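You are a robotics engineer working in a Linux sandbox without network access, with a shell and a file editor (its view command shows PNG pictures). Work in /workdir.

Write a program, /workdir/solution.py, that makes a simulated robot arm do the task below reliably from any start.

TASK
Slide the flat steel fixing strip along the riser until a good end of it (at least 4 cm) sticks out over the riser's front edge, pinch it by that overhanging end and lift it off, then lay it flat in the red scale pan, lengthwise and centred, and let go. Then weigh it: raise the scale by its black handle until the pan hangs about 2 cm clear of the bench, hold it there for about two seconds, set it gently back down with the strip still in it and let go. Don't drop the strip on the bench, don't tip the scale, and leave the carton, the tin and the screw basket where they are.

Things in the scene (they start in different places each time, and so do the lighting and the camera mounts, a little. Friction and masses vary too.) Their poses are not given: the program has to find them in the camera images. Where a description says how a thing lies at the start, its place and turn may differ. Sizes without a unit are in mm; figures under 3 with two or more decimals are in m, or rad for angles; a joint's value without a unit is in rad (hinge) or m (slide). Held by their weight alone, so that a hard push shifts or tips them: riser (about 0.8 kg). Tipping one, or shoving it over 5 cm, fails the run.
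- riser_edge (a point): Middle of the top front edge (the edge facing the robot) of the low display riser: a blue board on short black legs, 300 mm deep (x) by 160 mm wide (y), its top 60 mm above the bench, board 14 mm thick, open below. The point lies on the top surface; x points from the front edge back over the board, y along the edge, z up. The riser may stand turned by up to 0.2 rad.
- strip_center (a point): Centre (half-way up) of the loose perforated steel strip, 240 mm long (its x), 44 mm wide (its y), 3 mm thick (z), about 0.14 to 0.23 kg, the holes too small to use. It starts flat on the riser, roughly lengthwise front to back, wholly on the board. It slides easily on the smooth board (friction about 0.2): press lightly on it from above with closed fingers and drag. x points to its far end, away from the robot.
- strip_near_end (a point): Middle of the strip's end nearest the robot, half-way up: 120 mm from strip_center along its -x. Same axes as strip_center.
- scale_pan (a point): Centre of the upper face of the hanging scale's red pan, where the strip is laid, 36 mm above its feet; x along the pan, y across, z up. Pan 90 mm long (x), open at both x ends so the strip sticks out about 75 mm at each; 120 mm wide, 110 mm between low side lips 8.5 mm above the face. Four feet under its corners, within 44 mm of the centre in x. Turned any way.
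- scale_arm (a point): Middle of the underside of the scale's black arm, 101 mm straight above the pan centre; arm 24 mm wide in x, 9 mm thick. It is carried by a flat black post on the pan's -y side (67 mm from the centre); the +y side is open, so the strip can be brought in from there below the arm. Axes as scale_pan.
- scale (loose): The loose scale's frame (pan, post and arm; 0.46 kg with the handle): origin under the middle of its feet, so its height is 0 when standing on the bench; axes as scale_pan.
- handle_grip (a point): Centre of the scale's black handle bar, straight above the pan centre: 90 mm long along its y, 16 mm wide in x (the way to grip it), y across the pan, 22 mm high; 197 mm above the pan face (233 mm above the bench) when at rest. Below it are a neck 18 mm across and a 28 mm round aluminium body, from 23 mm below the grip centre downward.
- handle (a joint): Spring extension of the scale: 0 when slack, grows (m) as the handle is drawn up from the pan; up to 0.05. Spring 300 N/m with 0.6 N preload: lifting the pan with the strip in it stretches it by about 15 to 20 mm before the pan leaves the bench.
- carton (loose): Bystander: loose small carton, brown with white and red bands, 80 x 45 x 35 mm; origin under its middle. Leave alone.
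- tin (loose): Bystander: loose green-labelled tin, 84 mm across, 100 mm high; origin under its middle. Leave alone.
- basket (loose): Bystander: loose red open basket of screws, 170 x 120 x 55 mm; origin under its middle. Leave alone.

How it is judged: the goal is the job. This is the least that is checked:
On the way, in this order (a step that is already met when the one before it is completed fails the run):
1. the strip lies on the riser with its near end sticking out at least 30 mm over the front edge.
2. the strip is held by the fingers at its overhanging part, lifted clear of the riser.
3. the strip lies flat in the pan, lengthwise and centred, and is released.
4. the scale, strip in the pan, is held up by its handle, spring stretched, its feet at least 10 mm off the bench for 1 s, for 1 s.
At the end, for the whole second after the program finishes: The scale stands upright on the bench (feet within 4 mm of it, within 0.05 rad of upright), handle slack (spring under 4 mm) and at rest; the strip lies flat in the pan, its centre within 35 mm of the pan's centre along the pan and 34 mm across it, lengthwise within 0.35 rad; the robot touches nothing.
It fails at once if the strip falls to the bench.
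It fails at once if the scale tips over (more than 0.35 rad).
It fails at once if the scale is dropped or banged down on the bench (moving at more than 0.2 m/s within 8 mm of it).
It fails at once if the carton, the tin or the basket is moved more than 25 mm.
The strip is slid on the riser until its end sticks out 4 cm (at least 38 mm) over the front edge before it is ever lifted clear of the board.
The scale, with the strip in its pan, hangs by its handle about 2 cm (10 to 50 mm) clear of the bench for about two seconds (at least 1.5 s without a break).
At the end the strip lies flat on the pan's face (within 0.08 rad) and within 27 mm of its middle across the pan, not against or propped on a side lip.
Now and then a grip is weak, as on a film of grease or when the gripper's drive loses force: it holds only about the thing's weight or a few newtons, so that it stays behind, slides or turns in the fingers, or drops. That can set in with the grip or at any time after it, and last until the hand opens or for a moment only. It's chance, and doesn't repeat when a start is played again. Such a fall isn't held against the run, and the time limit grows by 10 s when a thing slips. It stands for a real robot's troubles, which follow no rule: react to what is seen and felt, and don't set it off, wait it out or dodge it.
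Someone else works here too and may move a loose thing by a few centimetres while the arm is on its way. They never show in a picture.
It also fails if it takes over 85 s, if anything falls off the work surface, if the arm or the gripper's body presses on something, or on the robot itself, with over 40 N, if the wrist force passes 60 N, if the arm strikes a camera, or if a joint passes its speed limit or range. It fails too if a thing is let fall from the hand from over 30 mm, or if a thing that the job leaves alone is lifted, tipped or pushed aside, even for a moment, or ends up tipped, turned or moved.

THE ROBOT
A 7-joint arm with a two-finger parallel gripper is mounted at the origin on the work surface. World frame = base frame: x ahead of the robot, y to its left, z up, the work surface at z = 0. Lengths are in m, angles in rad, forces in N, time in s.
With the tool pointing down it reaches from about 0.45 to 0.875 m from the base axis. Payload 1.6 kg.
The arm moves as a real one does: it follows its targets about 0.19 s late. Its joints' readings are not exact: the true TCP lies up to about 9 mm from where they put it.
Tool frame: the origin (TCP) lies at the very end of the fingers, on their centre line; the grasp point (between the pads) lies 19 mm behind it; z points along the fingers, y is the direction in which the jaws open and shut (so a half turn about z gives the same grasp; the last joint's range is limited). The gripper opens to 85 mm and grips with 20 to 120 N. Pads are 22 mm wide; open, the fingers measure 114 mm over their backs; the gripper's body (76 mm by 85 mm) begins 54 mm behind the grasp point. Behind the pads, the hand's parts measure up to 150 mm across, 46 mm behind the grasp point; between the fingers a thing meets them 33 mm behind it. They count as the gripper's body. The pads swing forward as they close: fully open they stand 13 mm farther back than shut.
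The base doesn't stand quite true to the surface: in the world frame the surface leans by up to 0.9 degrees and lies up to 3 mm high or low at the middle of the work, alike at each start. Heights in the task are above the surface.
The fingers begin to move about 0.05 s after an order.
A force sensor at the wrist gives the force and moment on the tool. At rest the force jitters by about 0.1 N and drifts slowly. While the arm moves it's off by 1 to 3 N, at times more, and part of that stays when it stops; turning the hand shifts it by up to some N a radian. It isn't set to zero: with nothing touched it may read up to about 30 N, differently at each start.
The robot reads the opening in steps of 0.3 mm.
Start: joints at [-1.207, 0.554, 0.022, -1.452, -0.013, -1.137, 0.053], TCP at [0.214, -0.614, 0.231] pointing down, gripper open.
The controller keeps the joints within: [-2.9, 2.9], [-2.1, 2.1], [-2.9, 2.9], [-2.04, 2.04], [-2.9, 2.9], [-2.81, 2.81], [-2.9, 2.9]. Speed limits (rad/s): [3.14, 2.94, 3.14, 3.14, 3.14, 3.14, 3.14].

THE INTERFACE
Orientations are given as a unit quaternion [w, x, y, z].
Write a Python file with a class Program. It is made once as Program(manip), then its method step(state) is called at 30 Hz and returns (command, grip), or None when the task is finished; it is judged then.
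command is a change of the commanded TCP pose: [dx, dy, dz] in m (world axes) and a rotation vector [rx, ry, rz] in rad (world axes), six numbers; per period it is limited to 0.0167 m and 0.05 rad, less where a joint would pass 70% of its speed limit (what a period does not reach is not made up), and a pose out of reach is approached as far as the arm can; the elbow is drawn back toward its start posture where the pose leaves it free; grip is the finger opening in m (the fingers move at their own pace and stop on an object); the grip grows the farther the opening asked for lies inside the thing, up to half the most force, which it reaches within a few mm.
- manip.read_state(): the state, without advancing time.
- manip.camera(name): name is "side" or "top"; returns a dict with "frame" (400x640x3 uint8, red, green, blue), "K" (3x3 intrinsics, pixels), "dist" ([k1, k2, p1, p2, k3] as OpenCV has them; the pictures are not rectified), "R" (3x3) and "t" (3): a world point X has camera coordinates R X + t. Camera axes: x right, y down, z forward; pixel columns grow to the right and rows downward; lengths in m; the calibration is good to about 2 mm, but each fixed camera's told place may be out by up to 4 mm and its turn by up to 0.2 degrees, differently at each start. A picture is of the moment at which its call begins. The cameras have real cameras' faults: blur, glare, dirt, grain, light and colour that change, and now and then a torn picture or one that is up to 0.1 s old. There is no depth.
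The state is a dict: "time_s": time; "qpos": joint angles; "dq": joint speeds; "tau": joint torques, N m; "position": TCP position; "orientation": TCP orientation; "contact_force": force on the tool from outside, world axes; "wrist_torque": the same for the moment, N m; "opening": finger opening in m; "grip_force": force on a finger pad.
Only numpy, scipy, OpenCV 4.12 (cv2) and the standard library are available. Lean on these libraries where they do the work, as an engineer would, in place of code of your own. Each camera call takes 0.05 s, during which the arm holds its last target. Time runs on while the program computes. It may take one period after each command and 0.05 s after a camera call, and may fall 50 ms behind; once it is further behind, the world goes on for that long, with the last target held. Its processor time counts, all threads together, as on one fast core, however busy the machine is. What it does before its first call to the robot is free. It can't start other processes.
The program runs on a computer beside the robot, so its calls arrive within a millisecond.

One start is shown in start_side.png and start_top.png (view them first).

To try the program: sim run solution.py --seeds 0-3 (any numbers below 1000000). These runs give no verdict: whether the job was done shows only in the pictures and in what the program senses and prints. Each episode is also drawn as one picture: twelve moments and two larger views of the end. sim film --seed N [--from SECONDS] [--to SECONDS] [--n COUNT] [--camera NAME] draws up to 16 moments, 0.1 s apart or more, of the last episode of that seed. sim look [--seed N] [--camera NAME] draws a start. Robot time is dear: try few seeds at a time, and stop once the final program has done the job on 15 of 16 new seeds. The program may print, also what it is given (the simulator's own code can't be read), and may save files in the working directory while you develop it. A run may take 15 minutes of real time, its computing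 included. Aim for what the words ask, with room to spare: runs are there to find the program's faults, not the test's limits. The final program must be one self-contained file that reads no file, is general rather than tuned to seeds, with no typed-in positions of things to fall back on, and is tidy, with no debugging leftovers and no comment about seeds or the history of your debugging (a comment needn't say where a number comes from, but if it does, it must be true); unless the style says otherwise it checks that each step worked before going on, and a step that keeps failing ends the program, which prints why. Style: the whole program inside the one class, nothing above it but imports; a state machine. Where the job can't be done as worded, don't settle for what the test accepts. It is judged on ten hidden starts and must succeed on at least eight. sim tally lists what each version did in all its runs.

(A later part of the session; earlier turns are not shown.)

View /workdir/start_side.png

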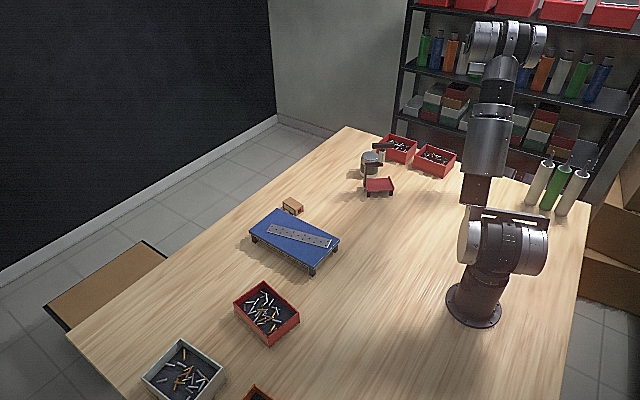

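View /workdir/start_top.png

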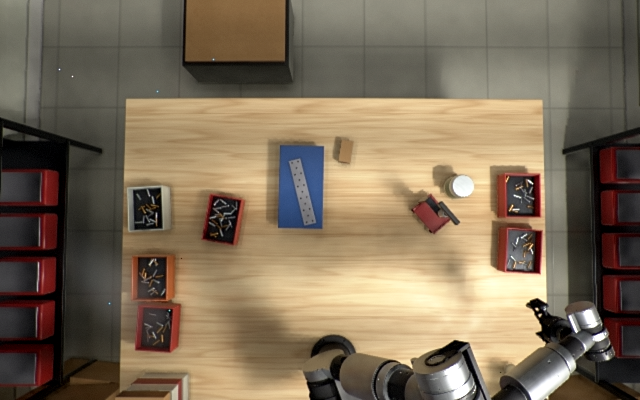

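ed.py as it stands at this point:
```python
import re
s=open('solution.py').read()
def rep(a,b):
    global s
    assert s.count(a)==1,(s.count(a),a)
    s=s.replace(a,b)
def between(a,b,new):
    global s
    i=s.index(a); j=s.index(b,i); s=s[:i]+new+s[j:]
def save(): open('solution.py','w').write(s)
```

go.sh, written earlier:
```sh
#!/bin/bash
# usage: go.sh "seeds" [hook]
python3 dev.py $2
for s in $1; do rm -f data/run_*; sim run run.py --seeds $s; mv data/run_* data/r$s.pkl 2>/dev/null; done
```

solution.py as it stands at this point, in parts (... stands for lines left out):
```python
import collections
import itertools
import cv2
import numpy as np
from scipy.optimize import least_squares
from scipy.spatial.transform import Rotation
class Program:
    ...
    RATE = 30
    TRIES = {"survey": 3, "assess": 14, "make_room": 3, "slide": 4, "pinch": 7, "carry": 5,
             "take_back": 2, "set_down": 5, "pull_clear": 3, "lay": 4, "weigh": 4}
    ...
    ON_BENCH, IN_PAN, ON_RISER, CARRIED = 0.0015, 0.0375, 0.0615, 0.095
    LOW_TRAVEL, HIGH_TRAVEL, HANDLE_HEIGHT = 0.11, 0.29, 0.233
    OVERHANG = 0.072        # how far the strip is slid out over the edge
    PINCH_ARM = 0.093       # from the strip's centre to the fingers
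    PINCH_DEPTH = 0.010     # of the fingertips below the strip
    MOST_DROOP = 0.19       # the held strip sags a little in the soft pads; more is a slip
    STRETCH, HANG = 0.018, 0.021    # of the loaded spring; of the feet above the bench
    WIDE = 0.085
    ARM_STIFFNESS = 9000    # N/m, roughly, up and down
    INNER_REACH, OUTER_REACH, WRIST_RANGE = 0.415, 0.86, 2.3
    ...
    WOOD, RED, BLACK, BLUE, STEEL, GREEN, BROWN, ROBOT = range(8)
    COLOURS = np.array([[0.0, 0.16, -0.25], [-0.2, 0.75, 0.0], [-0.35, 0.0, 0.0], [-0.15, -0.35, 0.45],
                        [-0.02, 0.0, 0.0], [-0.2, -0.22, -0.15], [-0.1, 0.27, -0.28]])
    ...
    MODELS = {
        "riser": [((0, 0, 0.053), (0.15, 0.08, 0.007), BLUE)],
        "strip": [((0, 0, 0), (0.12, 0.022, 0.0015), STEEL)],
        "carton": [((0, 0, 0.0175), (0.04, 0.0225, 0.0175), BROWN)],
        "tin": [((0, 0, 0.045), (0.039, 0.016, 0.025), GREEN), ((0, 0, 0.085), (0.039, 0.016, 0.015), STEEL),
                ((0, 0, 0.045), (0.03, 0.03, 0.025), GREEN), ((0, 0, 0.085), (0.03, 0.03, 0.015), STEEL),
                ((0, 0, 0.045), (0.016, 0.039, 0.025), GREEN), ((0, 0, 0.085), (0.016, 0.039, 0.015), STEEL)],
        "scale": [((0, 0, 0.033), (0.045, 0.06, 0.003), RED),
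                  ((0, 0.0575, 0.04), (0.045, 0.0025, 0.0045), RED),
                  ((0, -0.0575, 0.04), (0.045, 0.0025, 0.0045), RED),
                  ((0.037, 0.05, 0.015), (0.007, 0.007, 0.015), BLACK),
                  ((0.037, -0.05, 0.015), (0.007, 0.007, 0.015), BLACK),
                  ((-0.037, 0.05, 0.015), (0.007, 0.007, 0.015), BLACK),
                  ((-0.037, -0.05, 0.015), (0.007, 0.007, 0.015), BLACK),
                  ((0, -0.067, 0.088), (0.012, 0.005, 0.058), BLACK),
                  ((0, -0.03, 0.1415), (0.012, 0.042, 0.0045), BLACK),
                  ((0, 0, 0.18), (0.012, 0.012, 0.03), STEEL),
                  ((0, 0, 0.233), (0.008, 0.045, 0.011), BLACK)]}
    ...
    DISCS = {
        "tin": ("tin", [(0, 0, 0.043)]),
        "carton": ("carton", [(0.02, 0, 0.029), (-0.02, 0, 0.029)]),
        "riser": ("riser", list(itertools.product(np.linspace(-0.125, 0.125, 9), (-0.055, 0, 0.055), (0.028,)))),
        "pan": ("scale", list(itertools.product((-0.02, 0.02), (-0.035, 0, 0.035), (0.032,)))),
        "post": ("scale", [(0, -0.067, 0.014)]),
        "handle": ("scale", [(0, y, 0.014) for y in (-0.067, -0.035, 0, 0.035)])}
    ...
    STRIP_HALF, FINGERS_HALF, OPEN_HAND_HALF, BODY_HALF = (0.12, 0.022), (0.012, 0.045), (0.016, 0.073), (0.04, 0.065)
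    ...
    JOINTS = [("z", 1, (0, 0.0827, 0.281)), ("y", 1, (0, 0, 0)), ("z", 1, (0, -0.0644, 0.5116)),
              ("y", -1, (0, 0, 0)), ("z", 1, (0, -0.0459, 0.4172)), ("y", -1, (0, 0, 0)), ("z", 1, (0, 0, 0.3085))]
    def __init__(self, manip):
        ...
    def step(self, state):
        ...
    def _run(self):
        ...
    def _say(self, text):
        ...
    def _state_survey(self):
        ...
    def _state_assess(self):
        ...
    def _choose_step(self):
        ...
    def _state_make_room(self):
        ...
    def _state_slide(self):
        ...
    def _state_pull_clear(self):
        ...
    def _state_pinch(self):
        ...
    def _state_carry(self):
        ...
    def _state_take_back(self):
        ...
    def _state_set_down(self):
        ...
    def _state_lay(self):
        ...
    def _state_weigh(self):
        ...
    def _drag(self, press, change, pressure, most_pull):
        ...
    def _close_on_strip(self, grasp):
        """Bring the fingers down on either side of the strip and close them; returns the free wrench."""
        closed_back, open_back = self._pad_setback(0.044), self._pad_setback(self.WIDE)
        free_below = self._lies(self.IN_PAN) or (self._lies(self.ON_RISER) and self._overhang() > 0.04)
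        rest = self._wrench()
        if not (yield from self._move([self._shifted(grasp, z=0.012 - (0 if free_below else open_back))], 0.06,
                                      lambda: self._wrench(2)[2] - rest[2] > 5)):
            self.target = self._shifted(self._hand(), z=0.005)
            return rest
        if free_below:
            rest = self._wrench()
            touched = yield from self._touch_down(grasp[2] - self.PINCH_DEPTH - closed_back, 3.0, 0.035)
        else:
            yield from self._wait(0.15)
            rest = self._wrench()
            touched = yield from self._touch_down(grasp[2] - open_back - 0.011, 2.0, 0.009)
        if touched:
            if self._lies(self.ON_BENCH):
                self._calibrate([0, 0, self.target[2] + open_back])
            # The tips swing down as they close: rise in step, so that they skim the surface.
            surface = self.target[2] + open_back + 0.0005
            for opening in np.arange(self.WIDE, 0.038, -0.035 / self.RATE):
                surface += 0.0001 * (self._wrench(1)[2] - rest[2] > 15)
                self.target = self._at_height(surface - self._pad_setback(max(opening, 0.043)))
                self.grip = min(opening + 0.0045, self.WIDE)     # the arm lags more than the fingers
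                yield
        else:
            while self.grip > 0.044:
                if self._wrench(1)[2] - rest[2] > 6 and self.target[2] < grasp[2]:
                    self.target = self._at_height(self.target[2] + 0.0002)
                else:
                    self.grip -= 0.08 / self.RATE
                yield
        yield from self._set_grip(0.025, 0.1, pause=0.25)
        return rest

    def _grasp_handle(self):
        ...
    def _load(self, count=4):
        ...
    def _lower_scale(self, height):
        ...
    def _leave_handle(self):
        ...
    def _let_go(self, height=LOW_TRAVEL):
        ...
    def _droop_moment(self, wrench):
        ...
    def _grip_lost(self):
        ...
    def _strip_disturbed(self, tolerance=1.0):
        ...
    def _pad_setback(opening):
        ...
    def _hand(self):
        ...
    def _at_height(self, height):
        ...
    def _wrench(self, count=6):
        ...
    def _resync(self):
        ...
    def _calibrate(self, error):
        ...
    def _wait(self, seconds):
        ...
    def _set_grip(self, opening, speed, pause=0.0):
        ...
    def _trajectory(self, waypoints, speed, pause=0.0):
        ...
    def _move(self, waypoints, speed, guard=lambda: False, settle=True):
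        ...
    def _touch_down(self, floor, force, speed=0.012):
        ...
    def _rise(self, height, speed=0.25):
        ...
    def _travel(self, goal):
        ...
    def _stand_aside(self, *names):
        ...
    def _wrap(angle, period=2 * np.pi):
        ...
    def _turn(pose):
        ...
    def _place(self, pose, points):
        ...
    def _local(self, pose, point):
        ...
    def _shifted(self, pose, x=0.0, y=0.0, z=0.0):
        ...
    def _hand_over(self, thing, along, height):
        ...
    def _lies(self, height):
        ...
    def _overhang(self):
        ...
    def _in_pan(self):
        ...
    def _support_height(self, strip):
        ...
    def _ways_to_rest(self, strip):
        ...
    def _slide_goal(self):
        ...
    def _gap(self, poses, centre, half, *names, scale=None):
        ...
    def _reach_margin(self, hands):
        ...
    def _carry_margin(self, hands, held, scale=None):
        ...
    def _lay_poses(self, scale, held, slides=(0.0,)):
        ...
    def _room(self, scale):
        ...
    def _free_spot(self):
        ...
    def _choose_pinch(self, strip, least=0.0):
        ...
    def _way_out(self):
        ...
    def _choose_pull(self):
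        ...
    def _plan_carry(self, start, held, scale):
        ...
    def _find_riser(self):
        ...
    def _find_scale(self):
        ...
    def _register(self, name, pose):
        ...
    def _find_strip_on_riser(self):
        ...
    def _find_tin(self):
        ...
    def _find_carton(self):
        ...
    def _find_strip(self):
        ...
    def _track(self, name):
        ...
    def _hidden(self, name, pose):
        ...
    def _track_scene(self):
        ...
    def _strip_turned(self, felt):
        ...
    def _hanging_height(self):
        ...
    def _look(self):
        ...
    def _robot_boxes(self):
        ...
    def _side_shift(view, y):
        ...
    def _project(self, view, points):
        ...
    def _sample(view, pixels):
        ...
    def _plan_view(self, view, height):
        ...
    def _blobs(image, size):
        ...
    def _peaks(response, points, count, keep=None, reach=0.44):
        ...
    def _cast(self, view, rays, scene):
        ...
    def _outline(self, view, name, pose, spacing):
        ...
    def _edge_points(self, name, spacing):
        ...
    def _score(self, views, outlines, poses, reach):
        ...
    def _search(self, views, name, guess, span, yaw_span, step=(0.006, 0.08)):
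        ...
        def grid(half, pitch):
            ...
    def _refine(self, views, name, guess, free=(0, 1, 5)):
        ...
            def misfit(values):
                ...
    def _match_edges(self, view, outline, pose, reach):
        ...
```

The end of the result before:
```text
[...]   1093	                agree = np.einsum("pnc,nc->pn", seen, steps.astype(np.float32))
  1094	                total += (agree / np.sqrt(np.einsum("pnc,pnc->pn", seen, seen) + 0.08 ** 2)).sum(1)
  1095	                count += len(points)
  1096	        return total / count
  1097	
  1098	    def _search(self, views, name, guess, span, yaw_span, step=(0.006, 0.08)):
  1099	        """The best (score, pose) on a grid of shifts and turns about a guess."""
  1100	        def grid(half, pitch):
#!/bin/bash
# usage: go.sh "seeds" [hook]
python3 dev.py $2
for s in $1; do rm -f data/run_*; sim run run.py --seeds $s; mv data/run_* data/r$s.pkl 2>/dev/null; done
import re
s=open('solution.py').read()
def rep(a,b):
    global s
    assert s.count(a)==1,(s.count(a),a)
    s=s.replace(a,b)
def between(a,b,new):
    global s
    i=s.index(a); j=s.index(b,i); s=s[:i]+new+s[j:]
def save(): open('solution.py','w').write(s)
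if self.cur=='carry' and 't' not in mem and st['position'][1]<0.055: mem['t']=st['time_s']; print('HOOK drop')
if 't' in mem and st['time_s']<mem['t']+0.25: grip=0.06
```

```bash
cd /workdir && sed -n 253,306p solution.py; sed -n 782,884p solution.py; sed -n 1096,1200p solution.py; cat dev.py; sim tally | tail -30
```

```text
    def _state_carry(self):
        """Bring the strip in under the scale's arm, in stages with a fresh look after each."""
        felt, tolerance = False, 1.0
        for _ in range(10):
            self.poses["strip"] = self._shifted(self.target, *self.held)
            self._look()
            self._track_scene()
            yield
            if self._grip_lost() or self._strip_turned(felt or self._strip_disturbed(tolerance)):
                self._say("carry: the strip has slipped in the fingers")
                return "set_down"
            path, clearance = self._plan_carry(self.target, self.held, self.poses["scale"])
            if clearance < 0.004:
                self._say("carry: there is no clear way into the pan")
                return "take_back"
            to_go = np.linalg.norm((np.vstack([self.target, path]) - path[-1]) * (1, 1, 0, 0, 0, 0.15), axis=1)
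            gaps = self._gap(path, self.held, self.STRIP_HALF, "handle")
            if gaps[0] > 0.1:
                path, speed = path[:max(np.argmax(gaps < 0.06), 1)], 0.2
            elif to_go[0] > 0.09:
                path, speed = path[:np.argmax(to_go < 0.05)], 0.15
            else:
                path, speed = path if to_go[0] > 0.02 else path[-1:], 0.07
            # The wrist's readings wander more the faster the arm goes.
            felt = not (yield from self._move(path, speed, lambda: self._strip_disturbed(tolerance * (0.8 + 3 * speed))))
            if felt:
                self.target = self._hand() * (1, 1, 0, 0, 0, 1) + (0, 0, self.target[2], 0, 0, 0)
                tolerance *= 1.3
                yield from self._wait(0.5)
            elif to_go[0] < 0.015:
                return "lay"
            self.trail.extend(path[:np.linalg.norm(path - self.target, axis=1).argmin() + 1])
        return "take_back"

    def _state_take_back(self):
        """Return the strip the way it came, to leave the hand free for making room."""
        yield from self._move(self.trail[::-1], 0.15, self._grip_lost)
        self.least_room = 0.022
        return "set_down"

    def _state_set_down(self):
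        """After a slip: lower the held end onto whatever lies below and let go, to pinch it afresh."""
        self._say("set_down: letting go to take a new grip")
        strip = self._shifted(self.target, *self.held)
        support = self._support_height(strip)
        self.poses["strip"] = np.r_[strip[:2], support, 0, 0, strip[5]]
        if 0.035 < self.state["opening"] < 0.05:
            rest = self._wrench()
            tops = [top for name, top in (("riser", 0.06), ("pan", 0.045), ("carton", 0.035), ("tin", 0.1))
                    if self._gap(self.target, (0, 0), self.FINGERS_HALF, name) < 0]
            lowest = min(max(support - self.held[2], max(tops, default=0) + 0.005), self.target[2])
            yield from self._move([self._at_height(lowest)], 0.035,
                                  lambda: self._wrench(2)[2] - rest[2] > 7 or self.state["opening"] < 0.035)
        yield from self._let_go()
    def _plan_carry(self, start, held, scale):
        """A level path into the pan through two via points, improved by sampling; and its clearance."""
        slides = (0.0, -0.008, 0.008, -0.016, 0.016)    # off centre only if something has come too close
        goals, rooms = self._lay_poses(scale, held, slides)
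        rooms = np.minimum(rooms, 0.012).reshape(len(slides), -1) - 0.2 * np.abs(slides)[:, None]
        goals = goals.reshape(len(slides), -1, 6)
        goals[..., 2] = start[2]
        spread = np.outer((0, 1, 1, 0), (0.1, 0.1, 0, 0, 0, 0.7))
        best = (np.inf, None, -1.0)
        for column in np.flatnonzero(rooms.max(0) > rooms.max() - 0.001):
            corners = np.linspace(start, goals[rooms[:, column].argmax(), column], 4)[None]
            for shrink, count in ((1.4, 1500), (0.7, 60), (0.4, 50), (0.25, 40), (0.15, 30), (0.08, 30)):
                noise = shrink * spread * self.random.normal(size=(count, len(corners), 4, 6))
                noise[0] = 0
                tries = (corners + noise).reshape(-1, 4, 6)
                paths = np.concatenate([np.linspace(tries[:, k], tries[:, k + 1], 13, axis=1)[:, 1:]
                                        for k in range(3)], 1)
                margins = self._carry_margin(paths, held, scale)
                legs = np.linalg.norm(np.diff(tries, axis=1) * (1, 1, 0, 0, 0, 0.15), axis=2)
                shortfall = np.maximum(0.05 - margins, 0) ** 2
                # Should the strip fall, it had better miss the carton and stay within reach.
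                centres = paths[..., :2] + held[0] * np.dstack([np.cos(paths[..., 5]), np.sin(paths[..., 5])])
                risk = (1.0 * (self._gap(paths, held, self.STRIP_HALF, "carton") < 0.02)
                        + 3.0 * (np.linalg.norm(centres, axis=2) > 0.78))
                costs = ((1 + risk + 1500 * shortfall) * np.repeat(legs, 12, 1) / 12).sum(1)
                costs += 450 * shortfall.max(1)
                order = np.argsort(costs)[:10]
                corners = tries[order]
            if costs[order[0]] < best[0]:
                cramped = max(0.008 - self._carry_margin(start, held, scale), 0)
                best = (costs[order[0]], paths[order[0]], margins[order[0]].min() + cramped)
        return best[1:]

    # ------------------------------------------------------------------ finding things

    def _find_riser(self):
        colours, points = self._plan_view(self.views[0], 0.06)
        centre = self._peaks(cv2.blur(colours[..., 2] - colours[..., 1], (40, 75)), points, 1)[0]
        _, pose = self._search(self.views[:1], "riser", centre, 0.03, 0.3)
        return self._register("riser", pose)

    def _find_scale(self):
        colours, points = self._plan_view(self.views[0], 0.036)
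        red = colours[..., 1] + 0.6 * colours[..., 2]
        found = (-1.0, None)
        for centre in self._peaks(self._blobs(np.clip(red - np.median(red), 0, 0.5), 9), points, 4):
            found = max(found, self._search(self.views[:1], "scale", centre, 0.024, np.pi, (0.008, 0.2)),
                        key=lambda fit: fit[0])
            if found[0] > 0.55:
                break
        both_ways = [self._search(self.views, "scale", found[1] + (0, 0, 0, 0, 0, turn), 0.012, 0.16)
                     for turn in (0, np.pi)]
        return self._register("scale", max(both_ways, key=lambda fit: fit[0])[1])

    def _register(self, name, pose):
        """Fit a thing in each camera alone, and note by how much the side camera differs there."""
        top, side = self.views[0], {**self.views[1], "shifts": {}}
        score, pose = self._refine([top], name, pose)
        if score < 0.45:
            return False
        self.poses[name] = pose
        score, seen = self._refine([side], name, self._search([side], name, pose, 0.021, 0, (0.003, 1))[1],
                                   free=(0, 1))
        if score > 0.45:
            self.side_shifts[pose[1]] = np.subtract(*self._project(side, np.array([seen[:3], pose[:3]])))
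        return True

    def _find_strip_on_riser(self):
        guess = self.poses["riser"] + (0, 0, self.ON_RISER, 0, 0, 0)
        score, pose = self._refine(self.views, "strip", self._search(self.views, "strip", guess, 0.06, 0.65,
                                                                     (0.006, 0.05))[1])
        if score < 0.5:
            return False
        self.poses["strip"] = pose
        line = self._place(pose, np.linspace((-0.1, 0.004, 0), (0.1, 0.004, 0), 30))
        self.steel = np.median(self._sample(self.views[0], self._project(self.views[0], line)[None])[0], 0)
        return True

    def _find_tin(self):
        colours, points = self._plan_view(self.views[1], 0.06)
        green = cv2.GaussianBlur(-colours[..., 1] - colours[..., 2], (0, 0), 5)
        fits = [self._search(self.views, "tin", centre, 0.09, 0) for centre in self._peaks(green, points, 3)]
        score, pose = self._refine(self.views, "tin", max(fits, key=lambda fit: fit[0])[1], free=(0, 1))
        if score > 0.22:
            self.poses["tin"] = pose
        return score > 0.22

    def _find_carton(self):
        """The carton is faint against the wood; it only matters where the fingers come down low."""
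        response = 0
        for view, height in zip(self.views, (0.035, 0.02)):
            colours, points = self._plan_view(view, height)
            colours = colours - np.median(colours, (0, 1))
            coloured = cv2.dilate(cv2.blur(colours[..., 1], (3, 3)), np.ones((5, 5))) > 0.3
            response = response + np.clip(colours[..., 1] - colours[..., 0], 0, 0.25) * ~coloured * (colours[..., 1] > 0.02)
        apart = np.linalg.norm(points[..., :2] - self.poses["scale"][:2], axis=2)
        response = self._blobs(response.astype(np.float32), 6) * (apart > 0.085) * (apart < 0.5)
        fits = [self._search(self.views, "carton", centre, 0.018, np.pi / 2, (0.006, 0.26))
                for centre in self._peaks(response, points, 5)]
        score, pose = self._refine(self.views, "carton", max(fits, key=lambda fit: fit[0])[1])
        if score > 0.4:
            self.poses["carton"] = pose

        return total / count

    def _search(self, views, name, guess, span, yaw_span, step=(0.006, 0.08)):
        """The best (score, pose) on a grid of shifts and turns about a guess."""
        def grid(half, pitch):
            return np.arange(-round(half / pitch), round(half / pitch) + 1) * pitch
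        shifts = np.array([(x, y, 0, 0, 0, 0) for x in grid(span, step[0]) for y in grid(span, step[0])])
        best = (-1.0, guess)
        for turn in grid(yaw_span, step[1]):
            pose = guess + (0, 0, 0, 0, 0, turn)
            scores = self._score(views, [self._outline(view, name, pose, 0.016) for view in views], pose + shifts, 1.6)
            if scores.max() > best[0]:
                best = (scores.max(), pose + shifts[scores.argmax()])
        return best

    def _refine(self, views, name, guess, free=(0, 1, 5)):
        """Fit the free parts of a pose to the nearest matching edges; returns (score, pose)."""
        pose, free = guess.copy(), list(free)
        slack = np.array([0.01, 0.01, 0.01, 0.1, 0.1, 0.1])[free]
        for reach in (3.0, 2.0, 1.5):
            outlines = [self._outline(view, name, pose, 0.008) for view in views]
            matches = [self._match_edges(view, outline, pose, reach)
                       for view, outline in zip(views, outlines) if len(outline[0])]

            def misfit(values):
                pose[free] = values
                gaps = [weights * ((self._project(view, self._place(pose, points)) - edges) * normals).sum(1)
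                        for view, points, normals, edges, weights in matches]
                return np.concatenate([*gaps, 0.3 * (values - guess[free]) / slack])
            pose[free] = least_squares(misfit, pose[free], loss="cauchy", f_scale=1.2, x_scale=slack, max_nfev=5).x
        return self._score(views, outlines, pose[None], 1.3)[0], pose

    def _match_edges(self, view, outline, pose, reach):
        """For each outline point, the best edge along its normal and how far to trust it."""
        points, normals, steps = outline
        offsets = np.arange(-reach, reach + 0.01, 0.25)
        line = self._project(view, self._place(pose, points)) + offsets[:, None, None] * normals
        seen = self._sample(view, line + 0.7 * normals) - self._sample(view, line - 0.7 * normals)
        agree = (seen * steps).sum(-1)
        peak, index = agree.argmax(0), np.arange(len(points))
        weights = agree[peak, index] / np.hypot(np.linalg.norm(seen[peak, index], axis=1), 0.06)
        weights *= (peak > 0) & (peak < len(offsets) - 1) & (weights > 0.3)
        return view, points, normals, line[peak, index], weights
"""Builds run.py: the solution plus logging of states and pictures."""
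import sys
s=open('solution.py').read().replace("class Program:","class Base:")
s+='''

import pickle, time, copy
class Program(Base):
    HOOK = %r
    def __init__(self, manip):
        outer=self; self.log=[]; self.looks=[]; self.cur=''; self.file='data/run_%%d.pkl'%%(time.time()*1000); self.mem={}
        super().__init__(manip)
        for n in self.TRIES:
            def mk(n,f):
                def g():
                    self.cur=n; self._say('> '+n); return (yield from f())
                return g
            setattr(self,'_state_'+n,mk(n,getattr(self,'_state_'+n)))
    def _look(self):
        real=self.manip; shots={'top':[],'side':[]}
        class M:
            def camera(s,n):
                c=real.camera(n); shots[n].append(c); return c
        self.manip=M(); super()._look(); self.manip=real
        for n in shots:
            a,b,c=(x['frame'] for x in shots[n]); shots[n]=[dict(shots[n][0],frame=np.maximum(np.minimum(a,b),np.minimum(np.maximum(a,b),c)))]*3
        self.looks.append(dict(shots=shots,st=self.state,cur=self.cur,before=copy.deepcopy(self.poses),offset=self.offset.copy(),shifts=self.side_shifts,target=self.target.copy(),held=copy.copy(self.held),steel=self.steel))
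        self.fresh=True
    def _track(self,name):
        old=self.poses[name].copy(); r=super()._track(name); d=self.poses[name]-old
        if not r or abs(d[:2]).max()>.004 or abs(d[5])>.05: self._say(f'   track {name} {r} {d[[0,1,5]].round(3)}')
        return r
    def _strip_turned(self,f):
        r=super()._strip_turned(f); self._say(f'   held {self.held.round(4)} felt {f} turned {r} droop {self.droops[-1]:.3f} offset {self.offset[:3].round(4)}'); return r
    def _calibrate(self,e):
        super()._calibrate(e)
        if self.cur!='carry': self._say(f'   calib {np.round(e,4)}')
    def step(self,st):
        self.fresh=False
        try: r=super().step(st)
        except Exception:
            import traceback; print(traceback.format_exc()); r=None
        if self.fresh: self.looks[-1]['after']=copy.deepcopy(self.poses)
        if r is not None and self.HOOK:
            env=dict(self=self,st=st,grip=r[1],np=np,mem=self.mem); exec(self.HOOK,env); r=(r[0],env['grip'])
        self.log.append(dict(st,target=self.target.copy(),offset=self.offset.copy(),cur=self.cur,grip=self.grip))
        if r is None or (st['time_s']>84.5 and 'dumped' not in self.mem):
            self.mem['dumped']=1; pickle.dump((self.log,self.looks),open(self.file,'wb'))
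        return r
''' % (open(sys.argv[1]).read() if len(sys.argv)>1 else '')
open('run.py','w').write(s)
versions 1-6: 28 runs
version 7, run.py: 2 runs, on seeds 4-5; peak wrist force 27 N, highest fall 56 mm, largest shift of a thing to be left alone 0 mm
version 8, run.py: 1 runs, on seeds 6; peak wrist force 16 N, highest fall 24 mm, largest shift of a thing to be left alone 0 mm
version 9, run.py: 6 runs, on seeds 7-8,10-13; peak wrist force 10 N, highest fall 0 mm, largest shift of a thing to be left alone 0 mm
version 10, run.py: 2 runs, on seeds 15; peak wrist force 10 N, highest fall 16 mm, largest shift of a thing to be left alone 0 mm
version 11, run.py: 4 runs, on seeds 3,16-17; peak wrist force 29 N, highest fall 34 mm, largest shift of a thing to be left alone 2 mm
version 12, run.py: 2 runs, on seeds 18-19; peak wrist force 24 N, highest fall 32 mm, largest shift of a thing to be left alone 0 mm
version 13, run.py: 1 runs, on seeds 3; peak wrist force 18 N, highest fall 28 mm, largest shift of a thing to be left alone 12 mm
version 14, run.py: 1 runs, on seeds 2; peak wrist force 12 N, highest fall 15 mm, largest shift of a thing to be left alone 0 mm
version 15, run.py: 1 runs, on seeds 3; peak wrist force 14 N, highest fall 18 mm, largest shift of a thing to be left alone 0 mm
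version 16, run.py: 1 runs, on seeds 2; peak wrist force 12 N, highest fall 11 mm, largest shift of a thing to be left alone 0 mm
version 17, run.py: 1 runs, on seeds 4; peak wrist force 11 N, highest fall 18 mm, largest shift of a thing to be left alone 0 mm
version 18, run.py: 1 runs, on seeds 4; peak wrist force 35 N, highest fall 24 mm, largest shift of a thing to be left alone 0 mm
The program as it stands hasn't run.
```

```bash
cd /workdir && python3 - <<'E'
from ed import *
between("            # The tips swing down as they close: rise in step","        else:\n            while self.grip > 0.044:",
'''            # The tips swing down as they close: close only as the hand rises, so that they skim the surface.
            openings = np.linspace(self.WIDE, 0.044, 20)
            heights = self.target[2] + open_back - self._pad_setback(openings)
            for self.target in self._trajectory([self._at_height(heights[-1])], 0.01, pause=0.2):
                self.grip = min(self.grip, np.interp(self._hand()[2], heights, openings))
                yield
''')
save()
E
./go.sh 4 h_drop2.py | grep -v -e held -e drawn -e 1.run -e printed
```

```text
seed 4: ran (65.25 s, 3.12 s of it while the program computed)
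  peaks (forces smoothed over 0.04 s; joint_speed as a share of its limit): {'wrist_N': 32.77, 'joint_speed': 0.54}
      0.0 s  > survey
      0.6 s  > slide
      6.9 s     calib [ 0.      0.     -0.0023]
     10.7 s  > assess
     10.7 s     track strip True [ 0.004 -0.001 -0.243]
     11.2 s  > pinch
     12.0 s  pinch: the strip overhangs by 70 mm
     15.9 s  > carry
    HOOK drop
     18.5 s  carry: the strip has slipped in the fingers
     18.5 s  > set_down
     18.5 s  set_down: letting go to take a new grip
     21.7 s  the strip is found at [0.559, 0.009, 0.001, 0.0, 0.0, 0.021]
     21.7 s  > pinch
     21.7 s  > pull_clear
     27.0 s     calib [ 0.      0.     -0.0009]
     29.6 s  > assess
     29.6 s     track strip True [ 0.002  0.01  -0.011]
     30.1 s  > pinch
     35.5 s     calib [0.     0.     0.0008]
     39.5 s  > carry
     44.6 s  > lay
     47.2 s  lay: contact -1 mm from where it was expected
     47.2 s     calib [ 0.      0.     -0.0009]
     49.7 s  > assess
     50.4 s  the strip lies +3 mm along, -2 mm across, +0.01 rad in the pan
     50.4 s  > weigh
     56.1 s     calib [0.006  0.0047 0.    ]
     60.1 s  weigh: 6.1 N, feet 22 mm up
     63.2 s  > assess
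     64.0 s  the strip lies +5 mm along, -3 mm across, +0.03 rad in the pan
     64.0 s  done: the strip is weighed and lies in the pan
```

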